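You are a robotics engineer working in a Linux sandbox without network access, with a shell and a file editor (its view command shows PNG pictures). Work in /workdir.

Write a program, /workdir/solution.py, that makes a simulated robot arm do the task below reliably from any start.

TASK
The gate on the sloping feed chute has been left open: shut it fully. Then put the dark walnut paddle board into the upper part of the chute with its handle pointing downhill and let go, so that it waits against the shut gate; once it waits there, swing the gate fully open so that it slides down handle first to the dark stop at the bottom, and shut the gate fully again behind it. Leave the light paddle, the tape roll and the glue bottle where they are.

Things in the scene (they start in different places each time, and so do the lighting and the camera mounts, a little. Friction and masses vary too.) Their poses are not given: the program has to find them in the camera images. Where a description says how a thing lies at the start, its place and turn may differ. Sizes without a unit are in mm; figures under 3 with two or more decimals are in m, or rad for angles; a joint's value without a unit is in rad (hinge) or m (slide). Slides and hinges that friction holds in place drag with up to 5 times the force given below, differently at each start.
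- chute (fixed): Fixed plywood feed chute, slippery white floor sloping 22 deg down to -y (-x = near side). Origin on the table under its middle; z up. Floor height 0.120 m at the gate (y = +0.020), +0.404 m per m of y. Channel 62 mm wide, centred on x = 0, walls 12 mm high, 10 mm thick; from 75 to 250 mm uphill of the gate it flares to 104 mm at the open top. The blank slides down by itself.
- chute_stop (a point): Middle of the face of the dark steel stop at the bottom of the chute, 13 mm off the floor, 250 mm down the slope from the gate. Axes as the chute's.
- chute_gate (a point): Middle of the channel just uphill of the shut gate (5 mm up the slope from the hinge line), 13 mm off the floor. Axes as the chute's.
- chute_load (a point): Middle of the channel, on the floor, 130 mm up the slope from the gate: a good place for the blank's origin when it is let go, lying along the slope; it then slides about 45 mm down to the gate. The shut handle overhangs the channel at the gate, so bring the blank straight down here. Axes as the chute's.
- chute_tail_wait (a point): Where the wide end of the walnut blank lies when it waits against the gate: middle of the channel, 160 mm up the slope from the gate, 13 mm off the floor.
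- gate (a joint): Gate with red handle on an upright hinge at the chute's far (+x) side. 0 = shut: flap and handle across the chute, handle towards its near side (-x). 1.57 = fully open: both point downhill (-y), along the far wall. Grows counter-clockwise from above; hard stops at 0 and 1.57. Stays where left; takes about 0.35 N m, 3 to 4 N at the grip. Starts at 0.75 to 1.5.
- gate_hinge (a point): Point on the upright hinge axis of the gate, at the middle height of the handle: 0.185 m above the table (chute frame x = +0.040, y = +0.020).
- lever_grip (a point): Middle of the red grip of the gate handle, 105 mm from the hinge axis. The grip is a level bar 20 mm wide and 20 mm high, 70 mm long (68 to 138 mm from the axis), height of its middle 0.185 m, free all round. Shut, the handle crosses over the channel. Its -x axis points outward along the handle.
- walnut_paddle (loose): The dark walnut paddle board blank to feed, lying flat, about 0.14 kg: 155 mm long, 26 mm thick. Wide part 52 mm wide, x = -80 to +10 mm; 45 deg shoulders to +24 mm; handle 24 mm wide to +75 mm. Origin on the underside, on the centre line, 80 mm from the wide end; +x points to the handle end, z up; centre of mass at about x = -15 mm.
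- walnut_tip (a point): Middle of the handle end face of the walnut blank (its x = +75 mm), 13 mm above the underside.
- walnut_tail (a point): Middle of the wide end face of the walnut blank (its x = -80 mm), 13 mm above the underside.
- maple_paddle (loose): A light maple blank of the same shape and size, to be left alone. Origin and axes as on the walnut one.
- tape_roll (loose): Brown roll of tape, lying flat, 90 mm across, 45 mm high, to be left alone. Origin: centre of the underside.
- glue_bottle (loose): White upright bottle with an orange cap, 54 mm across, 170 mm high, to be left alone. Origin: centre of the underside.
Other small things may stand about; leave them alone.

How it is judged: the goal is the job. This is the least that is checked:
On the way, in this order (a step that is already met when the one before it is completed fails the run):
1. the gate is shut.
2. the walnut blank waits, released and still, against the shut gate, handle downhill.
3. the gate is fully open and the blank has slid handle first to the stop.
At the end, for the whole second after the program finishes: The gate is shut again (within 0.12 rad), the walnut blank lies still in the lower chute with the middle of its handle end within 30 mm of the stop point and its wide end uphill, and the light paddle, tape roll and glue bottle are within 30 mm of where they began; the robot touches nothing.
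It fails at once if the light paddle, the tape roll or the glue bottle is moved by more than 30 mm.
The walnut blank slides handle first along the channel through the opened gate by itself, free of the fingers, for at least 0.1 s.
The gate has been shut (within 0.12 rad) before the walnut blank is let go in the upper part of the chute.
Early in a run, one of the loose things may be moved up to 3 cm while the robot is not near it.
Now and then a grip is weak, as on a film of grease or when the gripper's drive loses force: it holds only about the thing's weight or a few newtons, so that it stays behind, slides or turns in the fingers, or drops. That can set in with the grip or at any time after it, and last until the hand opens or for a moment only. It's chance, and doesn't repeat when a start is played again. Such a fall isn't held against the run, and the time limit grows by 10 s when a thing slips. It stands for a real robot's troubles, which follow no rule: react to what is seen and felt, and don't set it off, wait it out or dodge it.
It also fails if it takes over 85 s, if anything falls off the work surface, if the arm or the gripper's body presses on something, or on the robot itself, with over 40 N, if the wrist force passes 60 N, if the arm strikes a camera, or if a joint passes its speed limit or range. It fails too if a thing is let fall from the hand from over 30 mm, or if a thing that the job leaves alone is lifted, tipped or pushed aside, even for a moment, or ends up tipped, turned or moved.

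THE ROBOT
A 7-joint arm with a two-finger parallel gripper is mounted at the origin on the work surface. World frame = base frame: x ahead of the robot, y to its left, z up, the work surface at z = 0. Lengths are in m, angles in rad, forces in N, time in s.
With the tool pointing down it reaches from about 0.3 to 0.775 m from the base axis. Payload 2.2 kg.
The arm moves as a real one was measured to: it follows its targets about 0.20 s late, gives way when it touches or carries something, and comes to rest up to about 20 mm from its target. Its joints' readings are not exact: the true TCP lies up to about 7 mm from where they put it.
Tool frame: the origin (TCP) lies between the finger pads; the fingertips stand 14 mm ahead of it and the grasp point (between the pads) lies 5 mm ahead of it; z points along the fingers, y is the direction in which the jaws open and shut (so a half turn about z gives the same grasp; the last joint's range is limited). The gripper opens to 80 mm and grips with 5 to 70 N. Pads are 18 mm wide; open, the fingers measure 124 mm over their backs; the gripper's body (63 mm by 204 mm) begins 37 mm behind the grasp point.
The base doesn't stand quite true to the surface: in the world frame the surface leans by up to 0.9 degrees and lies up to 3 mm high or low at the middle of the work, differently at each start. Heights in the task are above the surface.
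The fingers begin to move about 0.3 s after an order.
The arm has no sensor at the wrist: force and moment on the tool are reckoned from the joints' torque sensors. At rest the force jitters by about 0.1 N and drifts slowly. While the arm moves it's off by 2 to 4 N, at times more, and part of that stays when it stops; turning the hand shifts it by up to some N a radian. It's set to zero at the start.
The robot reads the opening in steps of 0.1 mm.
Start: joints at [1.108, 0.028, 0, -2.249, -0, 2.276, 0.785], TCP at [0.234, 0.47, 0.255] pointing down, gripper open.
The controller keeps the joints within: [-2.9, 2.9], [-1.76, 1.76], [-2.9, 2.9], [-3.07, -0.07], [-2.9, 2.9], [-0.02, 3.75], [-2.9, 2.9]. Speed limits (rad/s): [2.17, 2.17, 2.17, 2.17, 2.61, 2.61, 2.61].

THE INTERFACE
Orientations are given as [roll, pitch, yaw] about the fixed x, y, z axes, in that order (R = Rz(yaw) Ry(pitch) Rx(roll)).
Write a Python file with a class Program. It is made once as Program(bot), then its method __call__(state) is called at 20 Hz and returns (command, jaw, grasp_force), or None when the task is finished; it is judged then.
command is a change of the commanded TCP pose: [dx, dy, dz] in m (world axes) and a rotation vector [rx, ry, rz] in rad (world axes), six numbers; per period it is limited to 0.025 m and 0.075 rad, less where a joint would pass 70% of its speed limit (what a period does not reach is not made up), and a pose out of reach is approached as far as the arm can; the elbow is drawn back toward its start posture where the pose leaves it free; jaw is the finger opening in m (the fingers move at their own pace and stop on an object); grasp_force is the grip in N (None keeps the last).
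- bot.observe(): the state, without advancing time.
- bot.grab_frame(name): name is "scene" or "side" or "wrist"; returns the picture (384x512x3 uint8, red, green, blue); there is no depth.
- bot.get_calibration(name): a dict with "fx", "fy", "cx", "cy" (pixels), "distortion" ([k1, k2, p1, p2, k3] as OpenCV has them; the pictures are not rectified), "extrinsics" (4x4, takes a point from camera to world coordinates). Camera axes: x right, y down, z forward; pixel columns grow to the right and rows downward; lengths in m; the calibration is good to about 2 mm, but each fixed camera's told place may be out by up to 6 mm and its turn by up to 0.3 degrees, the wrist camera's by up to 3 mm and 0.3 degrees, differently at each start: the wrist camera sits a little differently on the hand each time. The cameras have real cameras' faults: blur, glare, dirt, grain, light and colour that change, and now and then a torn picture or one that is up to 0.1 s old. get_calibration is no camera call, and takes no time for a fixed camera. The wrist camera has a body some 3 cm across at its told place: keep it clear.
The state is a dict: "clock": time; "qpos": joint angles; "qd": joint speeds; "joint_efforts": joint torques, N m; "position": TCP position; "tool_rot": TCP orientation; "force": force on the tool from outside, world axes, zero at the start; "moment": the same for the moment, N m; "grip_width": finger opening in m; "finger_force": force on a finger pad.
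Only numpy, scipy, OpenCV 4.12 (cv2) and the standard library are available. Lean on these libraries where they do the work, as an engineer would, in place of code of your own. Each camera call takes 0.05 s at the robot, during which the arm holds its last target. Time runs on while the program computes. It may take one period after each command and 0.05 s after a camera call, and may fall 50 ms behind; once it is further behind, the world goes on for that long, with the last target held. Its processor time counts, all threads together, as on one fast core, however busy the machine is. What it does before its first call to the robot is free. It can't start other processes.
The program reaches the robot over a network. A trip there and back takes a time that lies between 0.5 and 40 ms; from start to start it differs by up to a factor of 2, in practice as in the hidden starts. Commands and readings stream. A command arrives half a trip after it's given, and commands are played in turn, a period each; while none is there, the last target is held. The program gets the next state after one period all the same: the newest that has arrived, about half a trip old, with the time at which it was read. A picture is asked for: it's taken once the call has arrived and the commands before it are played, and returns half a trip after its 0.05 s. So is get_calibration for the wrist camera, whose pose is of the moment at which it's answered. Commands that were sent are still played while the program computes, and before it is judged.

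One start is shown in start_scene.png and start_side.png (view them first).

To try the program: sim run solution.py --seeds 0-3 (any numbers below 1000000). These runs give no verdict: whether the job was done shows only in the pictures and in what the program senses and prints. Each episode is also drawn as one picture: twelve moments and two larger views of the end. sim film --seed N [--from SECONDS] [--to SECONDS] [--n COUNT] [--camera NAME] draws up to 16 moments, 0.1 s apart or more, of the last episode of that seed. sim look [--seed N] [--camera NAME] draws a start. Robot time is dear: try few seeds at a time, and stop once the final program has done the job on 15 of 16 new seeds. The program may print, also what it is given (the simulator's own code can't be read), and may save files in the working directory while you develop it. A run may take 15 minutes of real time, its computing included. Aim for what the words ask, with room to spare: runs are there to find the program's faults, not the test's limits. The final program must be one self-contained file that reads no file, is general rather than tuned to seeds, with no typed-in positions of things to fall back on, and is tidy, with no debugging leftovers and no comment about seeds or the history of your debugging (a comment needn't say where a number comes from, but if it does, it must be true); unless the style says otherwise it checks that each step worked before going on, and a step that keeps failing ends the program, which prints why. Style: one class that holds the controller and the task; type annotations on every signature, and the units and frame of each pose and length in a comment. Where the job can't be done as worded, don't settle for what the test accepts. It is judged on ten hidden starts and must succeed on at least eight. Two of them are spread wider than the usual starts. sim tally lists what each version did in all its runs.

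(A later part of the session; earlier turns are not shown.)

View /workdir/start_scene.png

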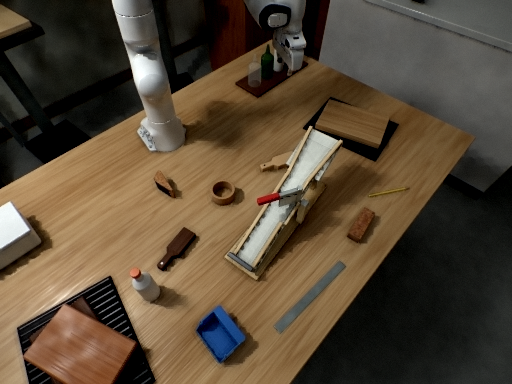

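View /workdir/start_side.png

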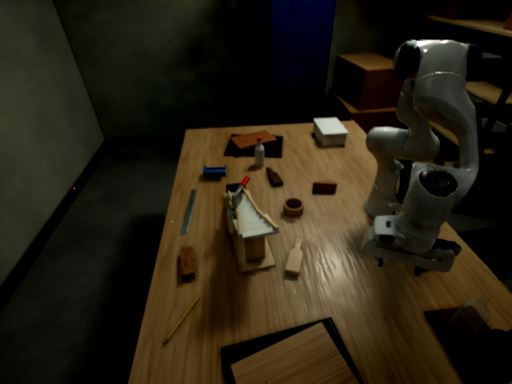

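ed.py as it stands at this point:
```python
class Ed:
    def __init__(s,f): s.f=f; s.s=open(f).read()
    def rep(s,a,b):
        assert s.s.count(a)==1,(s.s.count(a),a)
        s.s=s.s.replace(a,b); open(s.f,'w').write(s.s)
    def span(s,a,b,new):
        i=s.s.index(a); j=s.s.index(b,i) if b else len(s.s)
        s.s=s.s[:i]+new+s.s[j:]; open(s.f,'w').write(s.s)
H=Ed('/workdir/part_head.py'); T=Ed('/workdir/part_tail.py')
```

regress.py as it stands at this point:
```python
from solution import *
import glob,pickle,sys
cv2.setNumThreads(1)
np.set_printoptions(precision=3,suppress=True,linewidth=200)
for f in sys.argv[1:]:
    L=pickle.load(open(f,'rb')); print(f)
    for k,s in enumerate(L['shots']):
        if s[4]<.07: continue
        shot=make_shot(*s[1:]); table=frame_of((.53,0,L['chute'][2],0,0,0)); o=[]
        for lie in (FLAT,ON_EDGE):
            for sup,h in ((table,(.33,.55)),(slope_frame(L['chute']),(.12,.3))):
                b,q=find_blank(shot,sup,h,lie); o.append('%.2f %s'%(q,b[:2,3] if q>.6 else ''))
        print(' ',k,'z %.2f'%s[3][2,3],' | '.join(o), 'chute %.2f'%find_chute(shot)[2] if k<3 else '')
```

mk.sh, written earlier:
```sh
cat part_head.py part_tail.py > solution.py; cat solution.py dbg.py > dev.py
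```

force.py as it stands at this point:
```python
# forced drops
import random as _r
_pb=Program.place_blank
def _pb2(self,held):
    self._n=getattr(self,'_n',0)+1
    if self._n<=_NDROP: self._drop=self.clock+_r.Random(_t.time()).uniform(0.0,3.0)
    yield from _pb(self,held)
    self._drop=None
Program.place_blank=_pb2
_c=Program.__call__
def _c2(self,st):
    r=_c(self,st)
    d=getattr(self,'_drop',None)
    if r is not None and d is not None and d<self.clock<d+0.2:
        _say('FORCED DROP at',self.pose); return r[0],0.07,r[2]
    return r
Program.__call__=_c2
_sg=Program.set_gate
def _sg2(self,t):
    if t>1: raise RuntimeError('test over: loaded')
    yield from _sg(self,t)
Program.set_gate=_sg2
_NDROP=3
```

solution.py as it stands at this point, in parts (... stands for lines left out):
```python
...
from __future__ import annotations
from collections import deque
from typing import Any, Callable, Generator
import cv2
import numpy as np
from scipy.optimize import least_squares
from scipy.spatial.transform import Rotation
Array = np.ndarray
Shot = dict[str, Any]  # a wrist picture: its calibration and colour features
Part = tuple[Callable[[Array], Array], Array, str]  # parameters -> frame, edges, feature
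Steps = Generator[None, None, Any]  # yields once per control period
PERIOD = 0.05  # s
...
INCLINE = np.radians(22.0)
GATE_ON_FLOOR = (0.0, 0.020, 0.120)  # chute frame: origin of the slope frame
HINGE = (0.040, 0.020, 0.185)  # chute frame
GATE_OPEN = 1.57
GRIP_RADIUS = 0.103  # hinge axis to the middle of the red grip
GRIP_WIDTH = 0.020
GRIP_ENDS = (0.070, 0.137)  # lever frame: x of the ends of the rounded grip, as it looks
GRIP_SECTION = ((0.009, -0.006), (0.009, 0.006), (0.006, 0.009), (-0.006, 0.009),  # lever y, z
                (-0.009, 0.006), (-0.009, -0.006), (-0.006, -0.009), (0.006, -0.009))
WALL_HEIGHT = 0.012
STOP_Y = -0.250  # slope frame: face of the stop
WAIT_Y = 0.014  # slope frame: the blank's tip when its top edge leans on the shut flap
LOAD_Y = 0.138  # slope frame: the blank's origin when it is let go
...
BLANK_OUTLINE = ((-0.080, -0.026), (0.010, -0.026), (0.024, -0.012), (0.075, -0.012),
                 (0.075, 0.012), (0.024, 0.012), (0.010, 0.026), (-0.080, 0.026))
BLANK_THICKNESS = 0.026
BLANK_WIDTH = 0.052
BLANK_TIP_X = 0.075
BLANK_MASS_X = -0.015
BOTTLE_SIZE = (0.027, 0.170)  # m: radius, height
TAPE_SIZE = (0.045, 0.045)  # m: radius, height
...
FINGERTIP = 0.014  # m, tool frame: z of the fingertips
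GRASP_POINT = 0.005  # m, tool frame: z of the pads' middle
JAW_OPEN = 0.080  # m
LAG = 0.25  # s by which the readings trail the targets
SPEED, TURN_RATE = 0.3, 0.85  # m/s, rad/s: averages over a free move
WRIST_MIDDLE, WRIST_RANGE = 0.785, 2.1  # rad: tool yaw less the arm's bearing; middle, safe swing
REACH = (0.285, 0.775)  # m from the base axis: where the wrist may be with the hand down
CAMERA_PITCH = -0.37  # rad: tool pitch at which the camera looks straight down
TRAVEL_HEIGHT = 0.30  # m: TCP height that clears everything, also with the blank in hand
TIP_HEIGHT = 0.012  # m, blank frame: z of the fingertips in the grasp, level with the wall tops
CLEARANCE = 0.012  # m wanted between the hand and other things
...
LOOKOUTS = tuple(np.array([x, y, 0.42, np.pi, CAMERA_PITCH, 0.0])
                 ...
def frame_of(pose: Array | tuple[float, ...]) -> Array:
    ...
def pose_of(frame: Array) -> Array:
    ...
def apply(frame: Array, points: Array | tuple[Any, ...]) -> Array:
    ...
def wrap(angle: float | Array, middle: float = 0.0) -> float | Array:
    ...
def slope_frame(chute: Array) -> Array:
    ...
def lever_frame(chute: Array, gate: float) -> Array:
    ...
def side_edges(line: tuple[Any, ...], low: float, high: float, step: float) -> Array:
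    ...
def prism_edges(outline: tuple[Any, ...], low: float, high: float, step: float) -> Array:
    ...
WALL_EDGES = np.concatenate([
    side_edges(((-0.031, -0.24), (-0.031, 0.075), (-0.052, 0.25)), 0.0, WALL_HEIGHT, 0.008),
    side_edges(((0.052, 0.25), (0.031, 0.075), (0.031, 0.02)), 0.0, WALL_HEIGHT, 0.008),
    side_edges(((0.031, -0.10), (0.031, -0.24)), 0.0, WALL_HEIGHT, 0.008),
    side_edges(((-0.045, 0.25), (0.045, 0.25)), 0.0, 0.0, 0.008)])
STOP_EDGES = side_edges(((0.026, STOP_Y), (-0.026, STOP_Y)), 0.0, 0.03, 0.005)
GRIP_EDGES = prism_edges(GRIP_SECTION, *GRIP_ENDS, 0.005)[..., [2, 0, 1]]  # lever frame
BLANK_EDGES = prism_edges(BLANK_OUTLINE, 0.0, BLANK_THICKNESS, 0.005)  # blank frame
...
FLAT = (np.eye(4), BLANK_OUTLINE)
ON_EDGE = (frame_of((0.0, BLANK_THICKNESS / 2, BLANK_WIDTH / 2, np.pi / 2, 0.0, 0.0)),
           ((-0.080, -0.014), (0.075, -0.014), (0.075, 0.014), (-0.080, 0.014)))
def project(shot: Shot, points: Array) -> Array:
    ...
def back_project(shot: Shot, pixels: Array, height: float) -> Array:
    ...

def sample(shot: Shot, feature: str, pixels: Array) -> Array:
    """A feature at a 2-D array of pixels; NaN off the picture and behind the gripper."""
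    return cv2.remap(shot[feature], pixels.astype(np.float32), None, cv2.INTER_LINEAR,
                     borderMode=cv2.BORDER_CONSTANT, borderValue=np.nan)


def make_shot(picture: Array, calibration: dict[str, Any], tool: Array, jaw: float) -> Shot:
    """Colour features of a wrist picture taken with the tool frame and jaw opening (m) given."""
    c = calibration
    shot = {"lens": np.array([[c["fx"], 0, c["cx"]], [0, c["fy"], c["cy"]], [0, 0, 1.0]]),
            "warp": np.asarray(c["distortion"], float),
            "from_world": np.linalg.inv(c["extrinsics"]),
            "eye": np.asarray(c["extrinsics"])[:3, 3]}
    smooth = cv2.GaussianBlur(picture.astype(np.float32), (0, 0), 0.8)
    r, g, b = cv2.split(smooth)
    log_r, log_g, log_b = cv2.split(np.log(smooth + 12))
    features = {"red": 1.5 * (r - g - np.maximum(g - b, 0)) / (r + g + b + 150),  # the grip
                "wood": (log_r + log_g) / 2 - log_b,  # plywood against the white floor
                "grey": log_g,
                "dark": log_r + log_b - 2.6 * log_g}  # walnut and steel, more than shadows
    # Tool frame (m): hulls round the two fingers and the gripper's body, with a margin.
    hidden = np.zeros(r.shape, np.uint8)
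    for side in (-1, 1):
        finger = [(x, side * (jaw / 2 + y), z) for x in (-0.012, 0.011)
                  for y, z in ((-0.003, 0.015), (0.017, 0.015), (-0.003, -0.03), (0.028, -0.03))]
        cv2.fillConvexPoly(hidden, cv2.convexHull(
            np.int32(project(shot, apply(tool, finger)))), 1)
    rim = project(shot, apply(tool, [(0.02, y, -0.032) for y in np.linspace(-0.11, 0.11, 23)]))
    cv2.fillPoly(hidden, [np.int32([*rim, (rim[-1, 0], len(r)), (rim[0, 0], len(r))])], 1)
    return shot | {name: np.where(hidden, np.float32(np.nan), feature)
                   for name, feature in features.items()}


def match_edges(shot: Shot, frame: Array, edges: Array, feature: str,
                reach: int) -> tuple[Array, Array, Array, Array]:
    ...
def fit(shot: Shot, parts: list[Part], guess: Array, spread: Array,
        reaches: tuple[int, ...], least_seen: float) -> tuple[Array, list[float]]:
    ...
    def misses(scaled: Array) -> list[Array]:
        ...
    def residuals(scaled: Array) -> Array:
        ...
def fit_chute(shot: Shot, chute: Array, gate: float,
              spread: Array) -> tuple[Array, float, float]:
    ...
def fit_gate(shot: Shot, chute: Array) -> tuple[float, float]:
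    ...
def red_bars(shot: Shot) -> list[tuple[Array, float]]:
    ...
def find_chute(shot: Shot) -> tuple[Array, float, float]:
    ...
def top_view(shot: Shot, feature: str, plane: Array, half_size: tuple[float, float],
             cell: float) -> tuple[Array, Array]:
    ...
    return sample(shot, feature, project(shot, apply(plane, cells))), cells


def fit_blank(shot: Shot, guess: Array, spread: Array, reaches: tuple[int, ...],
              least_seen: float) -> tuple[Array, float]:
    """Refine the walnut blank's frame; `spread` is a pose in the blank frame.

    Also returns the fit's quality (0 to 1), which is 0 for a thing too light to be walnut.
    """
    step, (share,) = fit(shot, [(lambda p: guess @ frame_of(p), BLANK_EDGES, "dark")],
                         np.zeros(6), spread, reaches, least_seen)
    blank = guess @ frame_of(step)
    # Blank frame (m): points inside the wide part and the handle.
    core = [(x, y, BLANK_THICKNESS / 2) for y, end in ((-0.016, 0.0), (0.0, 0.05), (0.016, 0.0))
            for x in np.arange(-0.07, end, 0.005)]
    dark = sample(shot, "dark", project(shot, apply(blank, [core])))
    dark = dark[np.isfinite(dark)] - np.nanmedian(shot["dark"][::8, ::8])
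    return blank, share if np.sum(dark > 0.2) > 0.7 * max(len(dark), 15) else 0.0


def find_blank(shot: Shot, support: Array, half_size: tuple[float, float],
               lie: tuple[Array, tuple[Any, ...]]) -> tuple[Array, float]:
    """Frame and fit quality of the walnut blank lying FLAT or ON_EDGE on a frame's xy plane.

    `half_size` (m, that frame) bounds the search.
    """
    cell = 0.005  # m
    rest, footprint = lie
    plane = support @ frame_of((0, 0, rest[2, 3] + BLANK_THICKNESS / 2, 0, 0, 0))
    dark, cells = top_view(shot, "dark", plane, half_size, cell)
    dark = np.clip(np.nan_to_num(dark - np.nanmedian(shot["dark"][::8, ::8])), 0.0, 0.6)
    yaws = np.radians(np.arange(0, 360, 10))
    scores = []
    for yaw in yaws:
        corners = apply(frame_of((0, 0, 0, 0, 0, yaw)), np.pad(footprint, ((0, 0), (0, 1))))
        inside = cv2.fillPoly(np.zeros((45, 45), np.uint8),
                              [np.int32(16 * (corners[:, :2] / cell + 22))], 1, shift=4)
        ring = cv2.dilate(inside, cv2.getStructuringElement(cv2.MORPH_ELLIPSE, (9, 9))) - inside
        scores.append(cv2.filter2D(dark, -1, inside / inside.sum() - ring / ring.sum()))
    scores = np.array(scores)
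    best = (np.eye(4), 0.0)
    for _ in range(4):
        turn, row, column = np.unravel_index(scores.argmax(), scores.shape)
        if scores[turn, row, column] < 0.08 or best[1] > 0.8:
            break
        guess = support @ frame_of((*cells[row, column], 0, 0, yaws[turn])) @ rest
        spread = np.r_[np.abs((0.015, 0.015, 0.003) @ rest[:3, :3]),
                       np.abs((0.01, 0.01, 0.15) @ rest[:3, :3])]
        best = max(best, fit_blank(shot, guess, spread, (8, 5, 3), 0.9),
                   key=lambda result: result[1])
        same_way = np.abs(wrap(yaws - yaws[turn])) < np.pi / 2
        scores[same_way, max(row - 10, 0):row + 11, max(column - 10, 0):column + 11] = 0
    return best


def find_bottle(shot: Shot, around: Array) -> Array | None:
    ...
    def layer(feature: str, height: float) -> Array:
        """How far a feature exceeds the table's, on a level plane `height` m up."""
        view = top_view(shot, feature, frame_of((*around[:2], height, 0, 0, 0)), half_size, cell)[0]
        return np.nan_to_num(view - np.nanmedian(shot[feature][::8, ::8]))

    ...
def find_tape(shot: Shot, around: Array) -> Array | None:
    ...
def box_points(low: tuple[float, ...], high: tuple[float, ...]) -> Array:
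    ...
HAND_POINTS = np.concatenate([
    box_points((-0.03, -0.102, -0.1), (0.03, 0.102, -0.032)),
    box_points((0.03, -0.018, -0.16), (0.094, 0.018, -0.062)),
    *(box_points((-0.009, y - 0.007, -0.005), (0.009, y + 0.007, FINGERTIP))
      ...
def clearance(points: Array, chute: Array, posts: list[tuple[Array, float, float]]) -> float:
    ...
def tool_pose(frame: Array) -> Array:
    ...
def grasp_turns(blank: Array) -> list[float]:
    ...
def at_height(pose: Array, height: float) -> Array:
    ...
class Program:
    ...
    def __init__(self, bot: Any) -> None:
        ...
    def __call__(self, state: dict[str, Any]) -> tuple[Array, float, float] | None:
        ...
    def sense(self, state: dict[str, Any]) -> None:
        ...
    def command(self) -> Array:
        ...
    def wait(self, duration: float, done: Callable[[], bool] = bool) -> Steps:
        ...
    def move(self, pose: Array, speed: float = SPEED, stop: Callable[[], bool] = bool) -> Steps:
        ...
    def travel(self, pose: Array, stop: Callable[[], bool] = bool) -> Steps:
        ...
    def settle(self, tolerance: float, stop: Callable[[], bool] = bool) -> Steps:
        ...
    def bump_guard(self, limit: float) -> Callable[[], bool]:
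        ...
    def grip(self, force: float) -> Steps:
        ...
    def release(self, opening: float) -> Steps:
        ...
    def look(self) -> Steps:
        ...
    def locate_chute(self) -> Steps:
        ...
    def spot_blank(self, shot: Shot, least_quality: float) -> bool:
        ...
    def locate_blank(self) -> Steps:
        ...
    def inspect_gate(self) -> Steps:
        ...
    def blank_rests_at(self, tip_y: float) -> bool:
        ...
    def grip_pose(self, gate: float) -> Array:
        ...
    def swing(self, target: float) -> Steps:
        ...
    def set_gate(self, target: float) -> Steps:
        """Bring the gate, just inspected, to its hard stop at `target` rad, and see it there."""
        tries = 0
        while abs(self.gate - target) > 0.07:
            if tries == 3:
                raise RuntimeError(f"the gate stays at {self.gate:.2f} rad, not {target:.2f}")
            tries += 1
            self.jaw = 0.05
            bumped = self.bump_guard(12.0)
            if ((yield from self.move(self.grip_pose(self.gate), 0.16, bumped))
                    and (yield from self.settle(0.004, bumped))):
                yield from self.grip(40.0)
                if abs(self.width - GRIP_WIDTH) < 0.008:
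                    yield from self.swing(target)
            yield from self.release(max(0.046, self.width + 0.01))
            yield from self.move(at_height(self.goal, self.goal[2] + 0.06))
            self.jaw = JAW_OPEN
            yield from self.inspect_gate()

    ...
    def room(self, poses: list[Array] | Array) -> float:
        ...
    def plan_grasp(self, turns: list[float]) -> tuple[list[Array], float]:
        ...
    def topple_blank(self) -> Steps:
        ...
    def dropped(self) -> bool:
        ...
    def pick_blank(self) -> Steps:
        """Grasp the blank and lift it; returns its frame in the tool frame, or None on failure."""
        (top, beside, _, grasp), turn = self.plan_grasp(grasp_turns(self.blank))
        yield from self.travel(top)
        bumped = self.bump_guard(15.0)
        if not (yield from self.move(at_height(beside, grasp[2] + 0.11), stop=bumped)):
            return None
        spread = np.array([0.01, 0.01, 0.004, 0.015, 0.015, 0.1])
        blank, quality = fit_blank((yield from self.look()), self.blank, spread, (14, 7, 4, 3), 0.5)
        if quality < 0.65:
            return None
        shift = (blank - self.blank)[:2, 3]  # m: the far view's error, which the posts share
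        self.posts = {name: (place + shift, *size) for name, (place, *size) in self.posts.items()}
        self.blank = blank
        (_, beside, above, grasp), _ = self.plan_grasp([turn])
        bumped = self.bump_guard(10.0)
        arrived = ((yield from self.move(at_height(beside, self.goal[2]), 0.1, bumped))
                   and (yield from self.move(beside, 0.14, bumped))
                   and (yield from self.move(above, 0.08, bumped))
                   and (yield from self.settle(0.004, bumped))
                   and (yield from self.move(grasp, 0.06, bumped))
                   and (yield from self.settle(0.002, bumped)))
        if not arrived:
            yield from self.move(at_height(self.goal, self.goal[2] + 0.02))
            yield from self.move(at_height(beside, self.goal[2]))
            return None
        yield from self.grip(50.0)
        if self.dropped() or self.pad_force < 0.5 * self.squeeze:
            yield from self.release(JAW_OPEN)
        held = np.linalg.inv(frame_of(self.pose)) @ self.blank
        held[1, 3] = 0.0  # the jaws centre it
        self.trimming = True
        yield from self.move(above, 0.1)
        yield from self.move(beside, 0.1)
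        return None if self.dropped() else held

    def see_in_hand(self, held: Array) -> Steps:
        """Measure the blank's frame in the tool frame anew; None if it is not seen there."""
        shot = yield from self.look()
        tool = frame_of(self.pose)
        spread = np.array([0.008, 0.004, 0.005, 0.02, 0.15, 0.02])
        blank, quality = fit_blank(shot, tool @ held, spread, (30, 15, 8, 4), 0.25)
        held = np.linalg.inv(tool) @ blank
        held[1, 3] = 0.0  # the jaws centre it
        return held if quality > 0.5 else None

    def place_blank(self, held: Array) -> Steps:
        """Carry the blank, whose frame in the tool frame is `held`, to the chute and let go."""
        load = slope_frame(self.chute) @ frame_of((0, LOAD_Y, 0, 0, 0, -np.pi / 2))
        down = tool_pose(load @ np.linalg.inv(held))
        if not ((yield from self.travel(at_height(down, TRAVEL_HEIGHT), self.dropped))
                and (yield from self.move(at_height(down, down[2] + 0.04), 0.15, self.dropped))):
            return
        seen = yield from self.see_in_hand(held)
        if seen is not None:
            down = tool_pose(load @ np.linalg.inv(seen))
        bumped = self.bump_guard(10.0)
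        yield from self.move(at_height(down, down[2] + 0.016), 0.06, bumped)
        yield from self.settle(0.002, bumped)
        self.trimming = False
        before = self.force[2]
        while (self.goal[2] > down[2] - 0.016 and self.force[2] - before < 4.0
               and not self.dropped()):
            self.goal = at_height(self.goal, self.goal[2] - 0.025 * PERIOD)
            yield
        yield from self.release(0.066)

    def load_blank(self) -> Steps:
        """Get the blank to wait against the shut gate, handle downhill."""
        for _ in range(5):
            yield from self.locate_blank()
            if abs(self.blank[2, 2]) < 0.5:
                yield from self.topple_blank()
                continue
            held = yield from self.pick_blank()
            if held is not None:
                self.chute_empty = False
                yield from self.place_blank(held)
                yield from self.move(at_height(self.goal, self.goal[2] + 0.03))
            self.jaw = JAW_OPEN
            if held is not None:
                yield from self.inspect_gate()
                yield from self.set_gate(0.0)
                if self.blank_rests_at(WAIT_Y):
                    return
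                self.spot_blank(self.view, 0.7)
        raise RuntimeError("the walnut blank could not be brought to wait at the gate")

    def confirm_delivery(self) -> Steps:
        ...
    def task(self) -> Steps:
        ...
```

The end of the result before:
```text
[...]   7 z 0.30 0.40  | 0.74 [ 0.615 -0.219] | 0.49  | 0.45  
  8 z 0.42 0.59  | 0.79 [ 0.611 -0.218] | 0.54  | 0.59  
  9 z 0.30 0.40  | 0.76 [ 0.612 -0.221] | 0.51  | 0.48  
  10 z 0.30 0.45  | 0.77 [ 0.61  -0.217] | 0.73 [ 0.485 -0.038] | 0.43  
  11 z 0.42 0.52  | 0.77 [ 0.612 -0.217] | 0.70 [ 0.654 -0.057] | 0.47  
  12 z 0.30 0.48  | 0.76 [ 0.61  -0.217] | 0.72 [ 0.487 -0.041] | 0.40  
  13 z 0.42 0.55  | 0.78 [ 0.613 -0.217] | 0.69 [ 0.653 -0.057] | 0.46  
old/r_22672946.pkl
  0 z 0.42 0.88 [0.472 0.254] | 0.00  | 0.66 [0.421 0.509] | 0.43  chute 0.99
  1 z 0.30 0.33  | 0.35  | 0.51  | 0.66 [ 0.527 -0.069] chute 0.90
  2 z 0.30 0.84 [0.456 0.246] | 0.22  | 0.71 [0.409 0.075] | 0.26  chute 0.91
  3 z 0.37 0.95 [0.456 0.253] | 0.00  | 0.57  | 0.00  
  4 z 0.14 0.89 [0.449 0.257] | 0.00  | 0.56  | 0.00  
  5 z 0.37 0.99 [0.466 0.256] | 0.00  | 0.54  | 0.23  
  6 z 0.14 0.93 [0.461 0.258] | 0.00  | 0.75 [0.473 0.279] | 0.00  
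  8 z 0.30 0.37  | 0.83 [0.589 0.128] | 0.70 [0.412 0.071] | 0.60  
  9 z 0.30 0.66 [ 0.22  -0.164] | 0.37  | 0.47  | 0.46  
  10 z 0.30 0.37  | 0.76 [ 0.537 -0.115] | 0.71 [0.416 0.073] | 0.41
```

```bash
cd /workdir; python3 - <<'E'
from ed import *
H.span("    # Blank frame (m): points inside the wide","def find_blank",'''    # Blank frame (m): points inside the wide part and the handle.
    core = [(x, y, BLANK_THICKNESS / 2) for y, end in ((-0.016, 0.0), (0.0, 0.05), (0.016, 0.0))
            for x in np.arange(-0.07, end, 0.005)]
    pixels = project(shot, apply(blank, [core]))
    dark, red = sample(shot, "dark", pixels), sample(shot, "red", pixels)
    seen, table = np.isfinite(dark), np.nanmedian(shot["dark"][::8, ::8])
    if np.sum((dark > table + 0.2) & (red < 0.35)) < 0.7 * max(seen.sum(), 15) or share == 0:
        return blank, 0.0
    _, pixel, normal, _ = match_edges(shot, blank, BLANK_EDGES, "dark", 2)
    inner, outer = sample(shot, "dark", np.array([pixel - 3 * normal, pixel + 3 * normal]))
    level = np.median(dark[seen])
    alike = (np.abs(inner - level) < 0.1 + 0.4 * (level - table)) & (outer < level - 0.1)
    return blank, share * (0.25 + 0.75 * alike.mean())


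''')
H.rep("which is 0 for a thing too light to be walnut.","which is low unless the outline encloses an evenly\n    dark thing on a lighter ground.")
E
sh mk.sh; python3 regress.py old/r_22922680.pkl old/r_22666992.pkl old/r_22672946.pkl old/r_22921973.pkl old/r_22657134.pkl
```

```text
old/r_22922680.pkl
  0 z 0.42 0.98 [ 0.511 -0.236] | 0.37  | 0.60  | 0.53  chute 0.99
  1 z 0.30 1.00 [ 0.53  -0.251] | 0.00  | 0.53  | 0.23  chute 0.97
  2 z 0.30 0.96 [ 0.529 -0.249] | 0.35  | 0.45  | 0.23  chute 0.95
  3 z 0.37 0.94 [ 0.526 -0.257] | 0.38  | 0.56  | 0.39  
  4 z 0.13 1.00 [ 0.532 -0.248] | 0.20  | 0.41  | 0.20  
  5 z 0.30 0.96 [ 0.552 -0.263] | 0.35  | 0.45  | 0.34  
  6 z 0.37 0.89 [ 0.55  -0.271] | 0.60  | 0.49  | 0.46  
  7 z 0.13 0.93 [ 0.555 -0.261] | 0.23  | 0.38  | 0.40  
  8 z 0.30 0.39  | 0.40  | 0.36  | 0.28  
  9 z 0.42 0.57  | 0.37  | 0.57  | 0.52  
  10 z 0.37 0.46  | 0.06  | 0.67 [0.473 0.476] | 0.33  
  11 z 0.42 0.61 [0.396 0.545] | 0.41  | 0.64 [0.404 0.533] | 0.47  
  12 z 0.37 0.69 [0.645 0.514] | 0.00  | 0.68 [0.559 0.491] | 0.00  
  13 z 0.12 0.24  | 0.00  | 0.43  | 0.00  
  14 z 0.37 0.52  | 0.18  | 0.64 [0.479 0.478] | 0.00  
  15 z 0.32 0.42  | 0.30  | 0.59  | 0.00  
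  16 z 0.37 0.54  | 0.35  | 0.51  | 0.25  
  17 z 0.37 0.69 [0.394 0.543] | 0.45  | 0.56  | 0.45  
  18 z 0.32 0.56  | 0.27  | 0.62 [0.46  0.473] | 0.07  
old/r_22666992.pkl
  0 z 0.42 0.97 [ 0.456 -0.152] | 0.35  | 0.69 [ 0.465 -0.143] | 0.00  chute 0.89
  1 z 0.30 0.72 [ 0.454 -0.159] | 0.18  | 0.50  | 0.42  chute 0.68
  2 z 0.30 0.74 [ 0.455 -0.173] | 0.12  | 0.70 [ 0.484 -0.04 ] | 0.28  chute 0.77
  3 z 0.37 0.98 [ 0.459 -0.184] | 0.25  | 0.52  | 0.26  
  4 z 0.14 1.00 [ 0.461 -0.173] | 0.00  | 0.47  | 0.00  
  6 z 0.30 0.37  | 0.66 [0.667 0.024] | 0.68 [ 0.487 -0.042] | 0.23  
  7 z 0.30 0.33  | 0.68 [ 0.615 -0.219] | 0.46  | 0.41  
  8 z 0.42 0.55  | 0.76 [ 0.611 -0.218] | 0.54  | 0.51  
  9 z 0.30 0.32  | 0.60 [ 0.612 -0.221] | 0.45  | 0.45  
  10 z 0.30 0.34  | 0.75 [ 0.61  -0.217] | 0.70 [ 0.485 -0.038] | 0.35  
  11 z 0.42 0.48  | 0.75 [ 0.612 -0.217] | 0.68 [ 0.654 -0.057] | 0.43  
  12 z 0.30 0.34  | 0.74 [ 0.61  -0.217] | 0.69 [ 0.487 -0.041] | 0.33  
  13 z 0.42 0.51  | 0.78 [ 0.613 -0.217] | 0.66 [ 0.653 -0.057] | 0.42  
old/r_22672946.pkl
  0 z 0.42 0.88 [0.472 0.254] | 0.00  | 0.62 [0.468 0.254] | 0.28  chute 0.99
  1 z 0.30 0.31  | 0.25  | 0.37  | 0.22  chute 0.90
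  2 z 0.30 0.84 [0.456 0.246] | 0.21  | 0.71 [0.409 0.075] | 0.07  chute 0.91
  3 z 0.37 0.95 [0.456 0.253] | 0.00  | 0.57  | 0.00  
  4 z 0.14 0.73 [0.449 0.257] | 0.00  | 0.46  | 0.00  
  5 z 0.37 0.99 [0.466 0.256] | 0.00  | 0.54  | 0.22  
  6 z 0.14 0.84 [0.461 0.258] | 0.00  | 0.60  | 0.00  
  8 z 0.30 0.37  | 0.77 [0.589 0.128] | 0.70 [0.412 0.071] | 0.50  
  9 z 0.30 0.44  | 0.33  | 0.44  | 0.29  
  10 z 0.30 0.37  | 0.75 [ 0.537 -0.115] | 0.71 [0.416 0.073] | 0.30  
old/r_22921973.pkl
  0 z 0.42 0.97 [ 0.503 -0.209] | 0.20  | 0.66 [ 0.524 -0.202] | 0.25  chute 0.99
  1 z 0.30 0.72 [ 0.481 -0.211] | 0.21  | 0.60 [ 0.488 -0.182] | 0.25  chute 0.92
  2 z 0.30 0.69 [ 0.479 -0.209] | 0.19  | 0.31  | 0.21  chute 0.93
  3 z 0.37 1.00 [ 0.478 -0.218] | 0.00  | 0.62 [ 0.5   -0.221] | 0.26  
  4 z 0.14 0.91 [ 0.48  -0.211] | 0.27  | 0.44  | 0.20  
  5 z 0.37 1.00 [ 0.481 -0.219] | 0.00  | 0.59  | 0.27  
  6 z 0.14 0.93 [ 0.483 -0.212] | 0.24  | 0.35  | 0.16  
  7 z 0.30 0.64 [ 0.502 -0.216] | 0.21  | 0.41  | 0.00  
  8 z 0.37 0.98 [ 0.502 -0.217] | 0.35  | 0.53  | 0.00  
  9 z 0.13 0.80 [ 0.503 -0.218] | 0.21  | 0.43  | 0.12  
  10 z 0.30 0.62 [ 0.549 -0.071] | 0.54  | 0.43  | 0.56  
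  11 z 0.37 1.00 [ 0.544 -0.082] | 0.58  | 0.54  | 0.56  
  12 z 0.14 0.97 [ 0.541 -0.084] | 0.26  | 0.34  | 0.18  
  13 z 0.30 0.63 [ 0.57  -0.089] | 0.68 [ 0.588 -0.055] | 0.42  | 0.45  
  14 z 0.37 0.89 [ 0.574 -0.098] | 0.69 [ 0.579 -0.098] | 0.45  | 0.44  
  15 z 0.14 0.81 [ 0.568 -0.089] | 0.18  | 0.28  | 0.25  
  17 z 0.30 0.36  | 0.60  | 0.42  | 0.23  
old/r_22657134.pkl
  0 z 0.42 0.99 [0.458 0.137] | 0.36  | 0.64 [0.459 0.138] | 0.43  chute 0.97
  1 z 0.30 0.51  | 0.31  | 0.47  | 0.00  chute 0.89
  2 z 0.30 0.61 [0.453 0.12 ] | 0.22  | 0.29  | 0.23  chute 0.93
  3 z 0.37 0.98 [0.445 0.121] | 0.00  | 0.35  | 0.00  
  4 z 0.14 0.91 [0.441 0.132] | 0.00  | 0.44  | 0.00  
  6 z 0.30 0.34  | 0.45  | 0.44  | 0.48  
  7 z 0.30 0.48  | 0.47  | 0.38  | 0.40  
  8 z 0.30 0.33  | 0.79 [ 0.608 -0.151] | 0.29  | 0.35
```

```bash
cd /workdir; python3 - <<'E'
from ed import *
H.span("    pixels = project(shot, apply(blank, [core]))","def find_blank",'''    dark = sample(shot, "dark", project(shot, apply(blank, [core])))
    dark = dark[np.isfinite(dark)] - np.nanmedian(shot["dark"][::8, ::8])
    return blank, share if np.sum(dark > 0.2) > 0.7 * max(len(dark), 15) else 0.0


''')
H.rep("which is low unless the outline encloses an evenly\n    dark thing on a lighter ground.","which is 0 for a thing too light to be walnut.")
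E
sh mk.sh; cat > hue.py <<'E'
from solution import *
import glob,pickle,sys
cv2.setNumThreads(1)
np.set_printoptions(precision=2,suppress=True,linewidth=200)
rows=[]
for f in sorted(glob.glob('old/*.pkl')):
    L=pickle.load(open(f,'rb'))
    for k,s in enumerate(L['shots']):
        if s[4]<.07: continue
        shot=make_shot(*s[1:]); table=frame_of((.53,0,L['chute'][2],0,0,0))
        l=np.log(cv2.GaussianBlur(s[1].astype(np.float32),(0,0),.8)+12); m=shot['red']*0
        shot['rg']=l[...,0]-l[...,1]+m; shot['gb']=l[...,1]-l[...,2]+m
        R=[find_blank(shot,sup,h,lie)+(i,j) for i,lie in enumerate((FLAT,ON_EDGE)) for j,(sup,h) in enumerate(((table,(.33,.55)),(slope_frame(L['chute']),(.12,.3))))]
        b,q,i,j=max(R,key=lambda r:r[1])
        if q<.6: continue
        core=[(x,0,.013) for x in np.arange(-.07,.05,.005)]; px=project(shot,apply(b,[core]))
        v={n:(np.nanmedian(sample(shot,n,px)),np.nanmedian(shot[n])) for n in('rg','gb','dark','red')}
        print(f[-9:-4],k,i,j,'%.2f'%q,b[:2,3],' '.join('%s %.2f %+.2f'%(n,a,a-t) for n,(a,t) in v.items()))
E
python3 hue.py | awk '$5<0.86 || NR%3==0' | sort -k5,5
```

```text
22680 15 1 0 0.61 [0.52 0.48] rg 0.01 -0.18 gb 0.03 -0.26 dark -2.37 +0.86 red -0.00 +0.01
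57134 2 0 0 0.63 [0.45 0.12] rg 0.27 +0.12 gb 0.12 -0.15 dark -2.60 +0.61 red 0.06 +0.09
22680 9 0 0 0.64 [0.47 0.48] rg 0.05 -0.12 gb 0.08 -0.20 dark -2.35 +0.89 red -0.00 +0.01
22680 14 1 0 0.66 [0.54 0.52] rg 0.01 -0.16 gb 0.04 -0.25 dark -2.30 +0.94 red -0.01 +0.01
22680 18 1 0 0.66 [0.46 0.47] rg 0.02 -0.18 gb 0.04 -0.25 dark -2.27 +0.93 red -0.01 +0.01
72946 1 1 1 0.66 [ 0.53 -0.07] rg 0.39 +0.31 gb -0.01 -0.26 dark -2.58 +0.72 red 0.17 +0.22
72946 9 0 0 0.66 [ 0.22 -0.16] rg 0.35 +0.27 gb 0.48 +0.23 dark -2.82 +0.52 red 0.01 +0.07
21973 10 1 0 0.68 [0.48 0.08] rg 0.94 +0.80 gb 0.13 -0.21 dark -1.82 +1.51 red 0.37 +0.42
22680 10 1 0 0.68 [0.47 0.48] rg 0.02 -0.17 gb 0.03 -0.25 dark -2.31 +0.93 red -0.00 +0.01
57134 1 1 1 0.68 [ 0.59 -0.11] rg 0.91 +0.75 gb 0.04 -0.25 dark -1.73 +1.43 red 0.37 +0.39
46926 9 0 1 0.69 [ 0.66 -0.17] rg 0.25 +0.14 gb 0.20 -0.08 dark -2.50 +0.78 red 0.03 +0.08
21973 17 0 1 0.70 [0.62 0.19] rg 0.25 +0.12 gb 0.24 -0.10 dark -2.74 +0.62 red 0.02 +0.08
22680 12 0 0 0.71 [0.64 0.51] rg 0.02 -0.17 gb 0.02 -0.26 dark -2.51 +0.71 red -0.00 +0.01
22680 17 0 0 0.74 [0.39 0.54] rg 0.01 -0.19 gb 0.06 -0.23 dark -2.04 +1.15 red -0.01 +0.00
53611 7 1 1 0.74 [ 0.58 -0.08] rg 0.84 +0.68 gb 0.08 -0.27 dark -1.96 +1.40 red 0.34 +0.38
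66992 7 0 1 0.74 [ 0.62 -0.22] rg 0.29 +0.28 gb 0.21 +0.11 dark -2.84 +0.55 red 0.06 +0.09
21973 7 0 0 0.75 [ 0.5  -0.22] rg 0.19 +0.04 gb 0.19 -0.15 dark -2.83 +0.48 red 0.01 +0.07
66992 12 0 1 0.76 [ 0.61 -0.22] rg 0.31 +0.30 gb 0.23 +0.13 dark -2.84 +0.56 red 0.06 +0.09
66992 9 0 1 0.76 [ 0.61 -0.22] rg 0.29 +0.28 gb 0.20 +0.10 dark -2.85 +0.55 red 0.06 +0.08
72946 10 0 1 0.76 [ 0.54 -0.12] rg 0.14 +0.07 gb 0.10 -0.13 dark -2.70 +0.60 red 0.02 +0.07
22680 11 1 0 0.77 [0.4  0.53] rg 0.01 -0.18 gb 0.03 -0.25 dark -2.35 +0.88 red -0.01 +0.01
66992 10 0 1 0.77 [ 0.61 -0.22] rg 0.31 +0.30 gb 0.24 +0.13 dark -2.85 +0.55 red 0.05 +0.09
66992 11 0 1 0.77 [ 0.61 -0.22] rg 0.31 +0.30 gb 0.24 +0.11 dark -2.80 +0.65 red 0.05 +0.10
46926 10 0 1 0.78 [ 0.66 -0.17] rg 0.25 +0.14 gb 0.20 -0.08 dark -2.49 +0.79 red 0.03 +0.08
66992 13 0 1 0.78 [ 0.61 -0.22] rg 0.31 +0.30 gb 0.24 +0.11 dark -2.80 +0.65 red 0.05 +0.10
46926 11 0 1 0.79 [ 0.66 -0.16] rg 0.28 +0.14 gb 0.23 -0.06 dark -2.38 +0.85 red 0.04 +0.07
66992 8 0 1 0.79 [ 0.61 -0.22] rg 0.31 +0.30 gb 0.24 +0.10 dark -2.78 +0.67 red 0.06 +0.10
12314 15 0 1 0.81 [0.68 0.05] rg 0.30 +0.17 gb 0.18 -0.07 dark -2.59 +0.73 red 0.07 +0.08
21973 2 0 0 0.81 [ 0.48 -0.21] rg 0.17 +0.03 gb 0.18 -0.16 dark -2.89 +0.45 red 0.01 +0.06
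46926 1 0 0 0.81 [ 0.54 -0.23] rg 0.21 +0.09 gb 0.15 -0.13 dark -2.62 +0.65 red 0.03 +0.08
57134 8 0 1 0.81 [ 0.61 -0.15] rg 0.31 +0.15 gb 0.18 -0.09 dark -2.33 +0.88 red 0.06 +0.08
66992 6 0 1 0.81 [0.67 0.02] rg 0.27 +0.26 gb 0.20 +0.11 dark -2.95 +0.44 red 0.05 +0.07
12314 11 0 0 0.82 [0.48 0.02] rg 0.36 +0.20 gb 0.20 -0.06 dark -2.50 +0.79 red 0.08 +0.09
21973 13 0 0 0.82 [ 0.57 -0.09] rg 0.18 +0.04 gb 0.19 -0.15 dark -2.84 +0.49 red 0.01 +0.07
21973 15 0 0 0.82 [ 0.57 -0.09] rg 0.26 +0.14 gb 0.24 -0.10 dark -2.71 +0.65 red 0.03 +0.09
72946 8 0 1 0.83 [0.59 0.13] rg 0.07 +0.01 gb 0.08 -0.15 dark -2.69 +0.62 red -0.00 +0.05
72946 2 0 0 0.84 [0.46 0.25] rg 0.10 +0.03 gb 0.11 -0.12 dark -2.70 +0.59 red 0.00 +0.06
46926 6 0 1 0.85 [0.64 0.08] rg 0.14 +0.00 gb 0.12 -0.16 dark -2.69 +0.56 red 0.01 +0.06
72946 4 0 0 0.89 [0.45 0.26] rg 0.05 -0.04 gb 0.06 -0.21 dark -2.82 +0.43 red -0.00 +0.06
12314 0 0 0 0.92 [ 0.51 -0.09] rg 0.31 +0.15 gb 0.19 -0.08 dark -2.56 +0.73 red 0.07 +0.08
22680 7 0 0 0.93 [ 0.56 -0.26] rg 0.31 +0.13 gb 0.19 -0.10 dark -2.58 +0.68 red 0.06 +0.08
21973 9 0 0 0.94 [ 0.5  -0.22] rg 0.18 +0.04 gb 0.20 -0.16 dark -2.88 +0.52 red 0.01 +0.07
46926 2 0 0 0.96 [ 0.54 -0.22] rg 0.19 +0.05 gb 0.15 -0.13 dark -2.54 +0.68 red 0.02 +0.06
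21973 0 0 0 0.97 [ 0.5  -0.21] rg 0.21 +0.06 gb 0.21 -0.15 dark -2.78 +0.54 red 0.02 +0.08
12314 12 0 0 1.00 [0.48 0.02] rg 0.28 +0.10 gb 0.16 -0.12 dark -2.63 +0.65 red 0.06 +0.07
12314 3 0 0 1.00 [ 0.52 -0.13] rg 0.30 +0.10 gb 0.18 -0.10 dark -2.51 +0.69 red 0.06 +0.06
12314 6 0 0 1.00 [0.52 0.14] rg 0.28 +0.10 gb 0.17 -0.11 dark -2.61 +0.64 red 0.06 +0.07
12314 9 0 0 1.00 [ 0.51 -0.01] rg 0.29 +0.13 gb 0.17 -0.10 dark -2.62 +0.69 red 0.06 +0.08
21973 12 0 0 1.00 [ 0.54 -0.08] rg 0.25 +0.14 gb 0.24 -0.11 dark -2.78 +0.60 red 0.03 +0.09
21973 3 0 0 1.00 [ 0.48 -0.22] rg 0.26 +0.10 gb 0.25 -0.12 dark -2.67 +0.66 red 0.03 +0.08
21973 6 0 0 1.00 [ 0.48 -0.21] rg 0.18 +0.04 gb 0.20 -0.17 dark -2.86 +0.54 red 0.01 +0.07
22680 1 0 0 1.00 [ 0.53 -0.25] rg 0.33 +0.17 gb 0.20 -0.07 dark -2.54 +0.69 red 0.07 +0.08
22680 4 0 0 1.00 [ 0.53 -0.25] rg 0.31 +0.12 gb 0.19 -0.10 dark -2.57 +0.67 red 0.06 +0.08
53611 3 0 0 1.00 [ 0.45 -0.31] rg 0.22 +0.06 gb 0.18 -0.17 dark -2.72 +0.63 red 0.03 +0.07
66992 2 0 0 1.00 [ 0.46 -0.17] rg 0.28 +0.28 gb 0.22 +0.11 dark -2.96 +0.44 red 0.05 +0.08
```

```bash
cd /workdir; python3 - <<'E'
from ed import *
H.span('''    dark = sample(shot, "dark", project(shot, apply(blank, [core])))''',"def find_blank",'''    pixels = project(shot, apply(blank, [core]))
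    dark, red = (sample(shot, name, pixels) - table_level(shot, name) for name in ("dark", "red"))
    if np.sum(dark > 0.2) < 0.7 * max(np.isfinite(dark).sum(), 15):
        return blank, 0.0
    brown = 0.025 < np.nanmedian(red) < 0.3  # neither black nor the grip's red
    return blank, share if brown else 0.75 * share


''')
H.rep("def make_shot(",'''def table_level(shot: Shot, feature: str) -> float:
    """A feature's value on the table, which fills most of the picture."""
    return float(np.nanmedian(shot[feature][::8, ::8]))


def make_shot(''')
H.rep('np.nanmedian(shot["dark"][::8, ::8])','table_level(shot, "dark")')
H.rep('view - np.nanmedian(shot[feature][::8, ::8])','view - table_level(shot, feature)')
T.rep("self.release(max(0.046, self.width + 0.01))","self.release(np.clip(self.width + 0.01, 0.046, JAW_OPEN))")
T.span("    def see_in_hand(","    def load_blank",'''    def see_in_hand(self, held: Array) -> Steps:
        """The blank's frame in the tool frame, measured anew: it may have slid or turned."""
        shot = yield from self.look()
        tool, spread = frame_of(self.pose), np.array([0.008, 0.004, 0.005, 0.02, 0.15, 0.02])
        best = (tool @ held, 0.55)
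        for pitch in (0.0, -0.3, 0.3, -0.6, 0.6):  # rad about the pads
            if best[1] < 0.75:
                guess = tool @ frame_of((0, 0, 0, 0, pitch, 0)) @ held
                best = max(best, fit_blank(shot, guess, spread, (30, 15, 8, 4), 0.25),
                           key=lambda result: result[1])
        held = np.linalg.inv(tool) @ best[0]
        held[1, 3] = 0.0  # the jaws centre it
        return held

    def lower_until_touch(self, height: float) -> Steps:
        """Lower the held blank until it is felt to land, which should be at TCP z = `height` m."""
        self.trimming = False
        before = self.force[2]
        while self.goal[2] > height - 0.018 and not self.dropped():
            if self.force[2] - before > (4.0 if self.pose[2] < height + 0.008 else 10.0):
                break
            self.goal = at_height(self.goal, self.goal[2] - 0.025 * PERIOD)
            yield

    def place_blank(self, held: Array) -> Steps:
        """Carry the blank, whose frame in the tool frame is `held`, to the chute and let go."""
        load = slope_frame(self.chute) @ frame_of((0, LOAD_Y, 0, 0, 0, -np.pi / 2))
        down = tool_pose(load @ np.linalg.inv(held))
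        if not (yield from self.travel(at_height(down, TRAVEL_HEIGHT), self.dropped)):
            return
        for _ in range(3):
            self.trimming = True
            if not (yield from self.move(at_height(down, down[2] + 0.04), 0.15, self.dropped)):
                return
            held = yield from self.see_in_hand(held)
            down = tool_pose(load @ np.linalg.inv(held))
            bumped = self.bump_guard(10.0)
            if (yield from self.move(at_height(down, down[2] + 0.014), 0.06, bumped)):
                yield from self.settle(0.002, bumped)
            yield from self.lower_until_touch(down[2])
            if self.pose[2] < down[2] + 0.015 or self.dropped():
                yield from self.release(0.065)
                return
        raise RuntimeError("something keeps the walnut blank off the chute's floor")

''')
T.rep('''        if not arrived:
            yield from self.move(at_height(self.goal, self.goal[2] + 0.02))''','''        if not arrived and np.linalg.norm((self.pose - grasp)[:3]) > 0.005:
            yield from self.move(at_height(self.goal, self.goal[2] + 0.02))''')
T.rep('''                yield from self.place_blank(held)
                yield from self.move(at_height(self.goal, self.goal[2] + 0.03))
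''','''                yield from self.place_blank(held)
                yield from self.move(at_height(self.goal, self.goal[2] + 0.035))
''')
E
sed -i 's/_NDROP=3/_NDROP=2/; s/uniform(0.0,3.0)/uniform(0.8,3.4)/' force.py
sh mk.sh; time sim run drop.py --seeds 5,124,127,164
cat > sm.sh <<'E'
for f in "$@"; do echo $f; grep -E "FORCED|blank|plan|shot" $f | grep -v "> " | awk '/FORCED/{if(!d)print;d=1;next} {d=0} /  blank/{ if($0 ~ /\] (0\.[6-9]|1\.0)/) print; next} {print}' | cut -c1-160; done
E
sh sm.sh runs/*.txt
```

```text
seed 5: ran (45.13 s, 1.17 s of it while the program computed)
  peaks (forces smoothed over 0.04 s; joint_speed as a share of its limit): {'wrist_N': 13.25, 'joint_speed': 0.69}
  printed:
    /workdir/runs/r_23206689
    Giving up after 43.6 s: test over: loaded
    /workdir/runs/r_23206689
seed 124: ran (53.95 s, 2.89 s of it while the program computed)
  peaks (forces smoothed over 0.04 s; joint_speed as a share of its limit): {'wrist_N': 17.2, 'joint_speed': 0.51}
  printed:
    /workdir/runs/r_23206682
    Giving up after 52.6 s: the walnut blank could not be brought to wait at the gate
    /workdir/runs/r_23206682
seed 127: ran (37.76 s, 1.49 s of it while the program computed)
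  peaks (forces smoothed over 0.04 s; joint_speed as a share of its limit): {'wrist_N': 18.36, 'joint_speed': 0.59}
  printed:
    /workdir/runs/r_23206768
    Giving up after 36.3 s: test over: loaded
    /workdir/runs/r_23206768
seed 164: ran (31.44 s, 0.59 s of it while the program computed)
  peaks (forces smoothed over 0.04 s; joint_speed as a share of its limit): {'wrist_N': 13.4, 'joint_speed': 0.53}
  printed:
    /workdir/runs/r_23206678
    Giving up after 29.9 s: test over: loaded
    /workdir/runs/r_23206678
seed 5 drawn, picture: /workdir/pics/film_20_5.png
seed 124 drawn, picture: /workdir/pics/film_20_124.png
seed 127 drawn, picture: /workdir/pics/film_20_127.png
seed 164 drawn, picture: /workdir/pics/film_20_164.png
4 run
runs/r_23206678.txt
3.1 shot 0
3.1   blank [ 0.3651 -0.3187  0.0028  0.      0.0007 -2.7695] 0.88 d [-0.0005 -0.0012 -0.001   0.      0.0007  0.023 ]
5.8 shot 1
12.2 shot 2
14.6 shot 3
14.6   blank [ 0.3869 -0.328   0.0037 -0.0011 -0.0001 -2.7635] 1.0 d [-0.0024 -0.0012 -0.0004 -0.0011 -0.0001  0.029 ]
14.6 plan [-0.015  -0.      0.026  -3.1416  0.     -3.1416] side [0. 0.] {'bottle': [0.536, -0.342], 'tape': [0.419, -0.034]}
16.8 shot 4
16.8   blank [ 0.3903 -0.3212  0.0005 -0.0007  0.0016 -2.7527] 0.99 d [-0.0057 -0.005  -0.0033  0.0004  0.0016  0.0108]
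16.8 plan [-0.015   0.      0.026   3.1416  0.      3.1416] side [0. 0.] {'bottle': [0.539, -0.336], 'tape': [0.422, -0.028]}
20.8 < pick_blank [-0.0167  0.      0.0253 -3.1383  0.0075  3.1388] w 0.0517 f [-2.1  0.7 -1.8] err [ 0.0044 -0.0028 -0.023  -0.007  -0.0107  0.0058] gate -0.00
23.9 FORCED DROP at [ 0.5951  0.1303  0.2932  3.142  -0.3583  1.5015]
24.8 shot 5
26.9 < place_blank  w 0.0602 f [-2.1  2.9  3.1] err [ 0.0004 -0.0004 -0.0007 -0.0014 -0.     -0.0002] gate -0.0004
29.9 shot 6
29.9   blank [ 0.6023  0.088   0.1546 -0.0246  0.3753 -1.6744] 0.81 d [-0.0008  0.0043 -0.0022 -0.0002  0.0023 -0.051 ]
runs/r_23206682.txt
3.1 shot 0
3.1   blank [ 0.3909  0.2784 -0.0022 -0.0015 -0.0023 -1.0681] 0.81 d [ 0.0062 -0.0025 -0.0008 -0.0015 -0.0023 -0.0209]
3.1   blank [0.3834 0.2814 0.0248 1.5709 0.0006 1.9595] 0.61 d [ 0.0156  0.0002  0.0087  0.0002 -0.1349 -0.0006]
3.1   blank [ 0.5993  0.1356  0.0251  1.5669  0.0001 -1.9789] 0.66 d [-0.0008  0.0005 -0.0019 -0.0039 -0.0591 -0.0001]
5.8 shot 1
12.0 shot 2
15.0 shot 3
15.0   blank [ 0.3748  0.2473  0.0006  0.0033  0.0006 -1.0759] 0.98 d [ 0.0022 -0.0015  0.0014  0.0033  0.0006 -0.0287]
15.0 plan [-0.0541  0.      0.0254 -3.1416  0.3     3.1416] side [-0.0562 -0.0211] {'tape': [0.398, 0.025]}
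17.7 shot 4
17.7   blank [ 0.3709  0.2532  0.001   0.0063  0.0091 -1.0578] 0.93 d [-0.007  -0.0007  0.0004  0.003   0.0086  0.0181]
17.7 plan [-0.0541  0.      0.0254  3.1416  0.3    -3.1416] side [-0.0281 -0.0106] {'tape': [0.394, 0.03]}
22.9 < pick_blank [-0.0449  0.      0.0401 -3.1383 -0.3055  3.1356] w 0.0518 f [-0.6  2.4 -2.8] err [ 0.0161  0.0095 -0.0084  0.0041 -0.0061  0.015 ] gate -0.00
24.3 FORCED DROP at [0.3252 0.2899 0.3019 3.1247 0.2571 2.06  ]
24.8 < place_blank  w 0.0619 f [-2.1  2.2  0.4] err [0. 0. 0. 0. 0. 0.] gate -0.0043
27.7 shot 5
27.7   blank [ 0.494  -0.017   0.0262  1.5752 -0.0009  1.0995] 0.7 d [-0.0121  0.001   0.0004  0.0042 -0.1222  0.0009]
30.4 shot 6
30.4   blank [ 0.521  -0.0051 -0.0008  0.001  -0.0002  1.1488] 0.6 d [-0.0039 -0.0034 -0.      0.001  -0.0002  0.1016]
30.4   blank [ 0.5285 -0.0132  0.026   1.5671 -0.0003 -2.0394] 0.95 d [ 0.0003  0.0007 -0.0028 -0.0037  0.055   0.0003]
34.7 < topple_blank  w 0.08 f [-2.1 -1.  -0. ] err [ 0.0021 -0.0059 -0.0021  0.0111  0.0039 -0.0062] gate -0.0049
36.9 shot 7
36.9   blank [ 0.5374 -0.0247  0.0252  1.5713 -0.0004 -1.8069] 0.87 d [ 0.0024 -0.     -0.0001  0.0005 -0.0615  0.0004]
40.9 < topple_blank  w 0.08 f [-7.4 -0.1  2.3] err [ 0.0011 -0.0041 -0.0022  0.0164  0.0062 -0.0054] gate -0.0049
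42.9 shot 8
42.9   blank [ 0.5377 -0.0251  0.0248  1.5693 -0.0004 -1.8114] 0.89 d [ 0.0028 -0.0004 -0.0004 -0.0016 -0.0661  0.0004]
46.8 < topple_blank  w 0.08 f [-5.8  0.2  2.9] err [ 0.001  -0.0045 -0.0022  0.017   0.0069 -0.0063] gate -0.0049
48.8 shot 9
48.8   blank [ 0.5377 -0.0249  0.0247  1.5691 -0.0003 -1.8123] 0.89 d [ 0.0026 -0.0005 -0.0004 -0.0017 -0.067   0.0003]
52.6 < topple_blank  w 0.08 f [-7.7  0.5  3.8] err [ 0.0011 -0.0044 -0.0022  0.0163  0.0066 -0.0063] gate -0.0049
runs/r_23206689.txt
3.1 shot 0
3.1   blank [ 0.4481  0.2954  0.0014 -0.0006 -0.0007 -2.3741] 1.0 d [-0.002  -0.0054 -0.0016 -0.0006 -0.0007  0.0694]
5.2 shot 1
11.8 shot 2
13.9 shot 3
13.9   blank [ 0.418   0.3084  0.0024  0.003   0.0008 -2.3784] 0.98 d [-0.0007 -0.0039  0.0014  0.003   0.0008  0.0651]
13.9 plan [-0.015  -0.      0.026   3.1416  0.      3.1416] side [0. 0.] {}
16.0 shot 4
16.0   blank [ 0.412   0.3109  0.0019  0.0018  0.0119 -2.3727] 0.99 d [ 0.0026 -0.006  -0.0006 -0.0012  0.0111  0.0057]
16.0 plan [-0.015   0.      0.026  -3.1416  0.      3.1416] side [0. 0.] {}
20.1 < pick_blank [-0.0165  0.      0.0252  3.1361 -0.0003 -3.1371] w 0.0517 f [ 1.5 -1.4 -2.2] err [ 0.0044  0.0028 -0.0233 -0.0078 -0.0102  0.0045] gate -0.01
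21.6 FORCED DROP at [ 0.4448  0.3039  0.2983  3.1226 -0.0438  0.8121]
22.0 < place_blank  w 0.0609 f [ 1.  -1.8  0.5] err [0. 0. 0. 0. 0. 0.] gate -0.01
24.7 shot 5
24.7   blank [ 0.5499  0.1517 -0.0004  0.0005 -0.0025 -1.3818] 0.68 d [ 0.0033 -0.0007 -0.0015  0.0005 -0.0025  0.0145]
27.1 shot 6
27.1   blank [ 0.5517  0.1551  0.0014 -0.0006  0.0002 -1.3853] 0.92 d [-0.0007 -0.0032  0.0004 -0.0006  0.0002  0.0109]
30.3 shot 7
30.3   blank [ 0.5476  0.1531  0.0024 -0.0001  0.0005 -1.3866] 0.94 d [-0.0034 -0.0019  0.0014 -0.0001  0.0005  0.0096]
30.3 plan [-0.05    0.      0.026   3.1416  0.     -3.1416] side [-0.0582  0.0148] {'tape': [0.413, -0.006]}
32.7 shot 8
32.7   blank [ 0.5442  0.1605 -0.0004  0.0042  0.0025 -1.3818] 0.95 d [-0.0079 -0.0019 -0.0028  0.0042  0.0021  0.0048]
32.7 plan [-0.03    0.      0.026  -3.1416  0.     -3.1416] side [-0.0582  0.0148] {'tape': [0.409, 0.001]}
38.5 < pick_blank [-0.029   0.      0.0259 -3.1318 -0.0043  3.1414] w 0.0518 f [ 0.3 -3.3 -2.1] err [ 0.019  -0.0026 -0.0065  0.0151 -0.0015  0.0234] gate -0.01
40.1 FORCED DROP at [ 0.5261  0.1711  0.3055  3.1234 -0.1207  1.6113]
40.5 < place_blank  w 0.0611 f [ 1.7 -2.3 -0.1] err [0. 0. 0. 0. 0. 0.] gate -0.0102
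43.6 shot 9
43.6   blank [ 0.6524  0.046   0.1535 -0.0449  0.3864 -1.9473] 0.92 d [-0.0015  0.0066 -0.0022  0.0036 -0.001  -0.1181]
runs/r_23206768.txt
3.1 shot 0
6.4 shot 1
13.2 shot 2
14.8 shot 3
17.0 shot 4
19.8 shot 5
19.8   blank [ 0.5111  0.1425  0.0003  0.0023 -0.0039 -1.6409] 0.99 d [ 0.0014  0.0064 -0.0024  0.0023 -0.0039  0.1044]
22.7 shot 6
22.7   blank [ 0.5073  0.1452  0.0009  0.0001 -0.0006 -1.6329] 1.0 d [-0.0002 -0.0027 -0.0018  0.0001 -0.0006 -0.0621]
22.7 plan [-0.03    0.      0.026   3.1416  0.      3.1416] side [-0.0596  0.0068] {'tape': [0.378, 0.0]}
25.0 shot 7
25.0   blank [ 0.5055  0.1522 -0.0034  0.0044  0.0014 -1.6232] 0.8 d [-0.0068 -0.0023 -0.0044  0.0043  0.002   0.0097]
25.0 plan [-0.015  -0.      0.026   3.1416  0.      3.1416] side [-0.0596  0.0068] {'tape': [0.376, 0.007]}
30.7 < pick_blank [-0.0144  0.      0.0256 -3.1332 -0.0071 -3.1401] w 0.0518 f [ 0.4 -1.8 -2.1] err [ 0.0184 -0.0031 -0.0064  0.015   0.0053  0.0239] gate -0.00
32.8 FORCED DROP at [ 0.6043  0.0444  0.301   3.1336 -0.3396  1.4442]
33.3 < place_blank  w 0.0617 f [ 0.3 -1.7 -0. ] err [0. 0. 0. 0. 0. 0.] gate -0.0021
36.3 shot 8
36.3   blank [ 0.6186 -0.0084  0.1532  0.0184  0.3906 -1.6388] 0.83 d [ 0.0029 -0.0059 -0.0024 -0.0025  0.0026  0.0414]

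real	1m6.687s
user	0m0.029s
sys	0m0.007s
```

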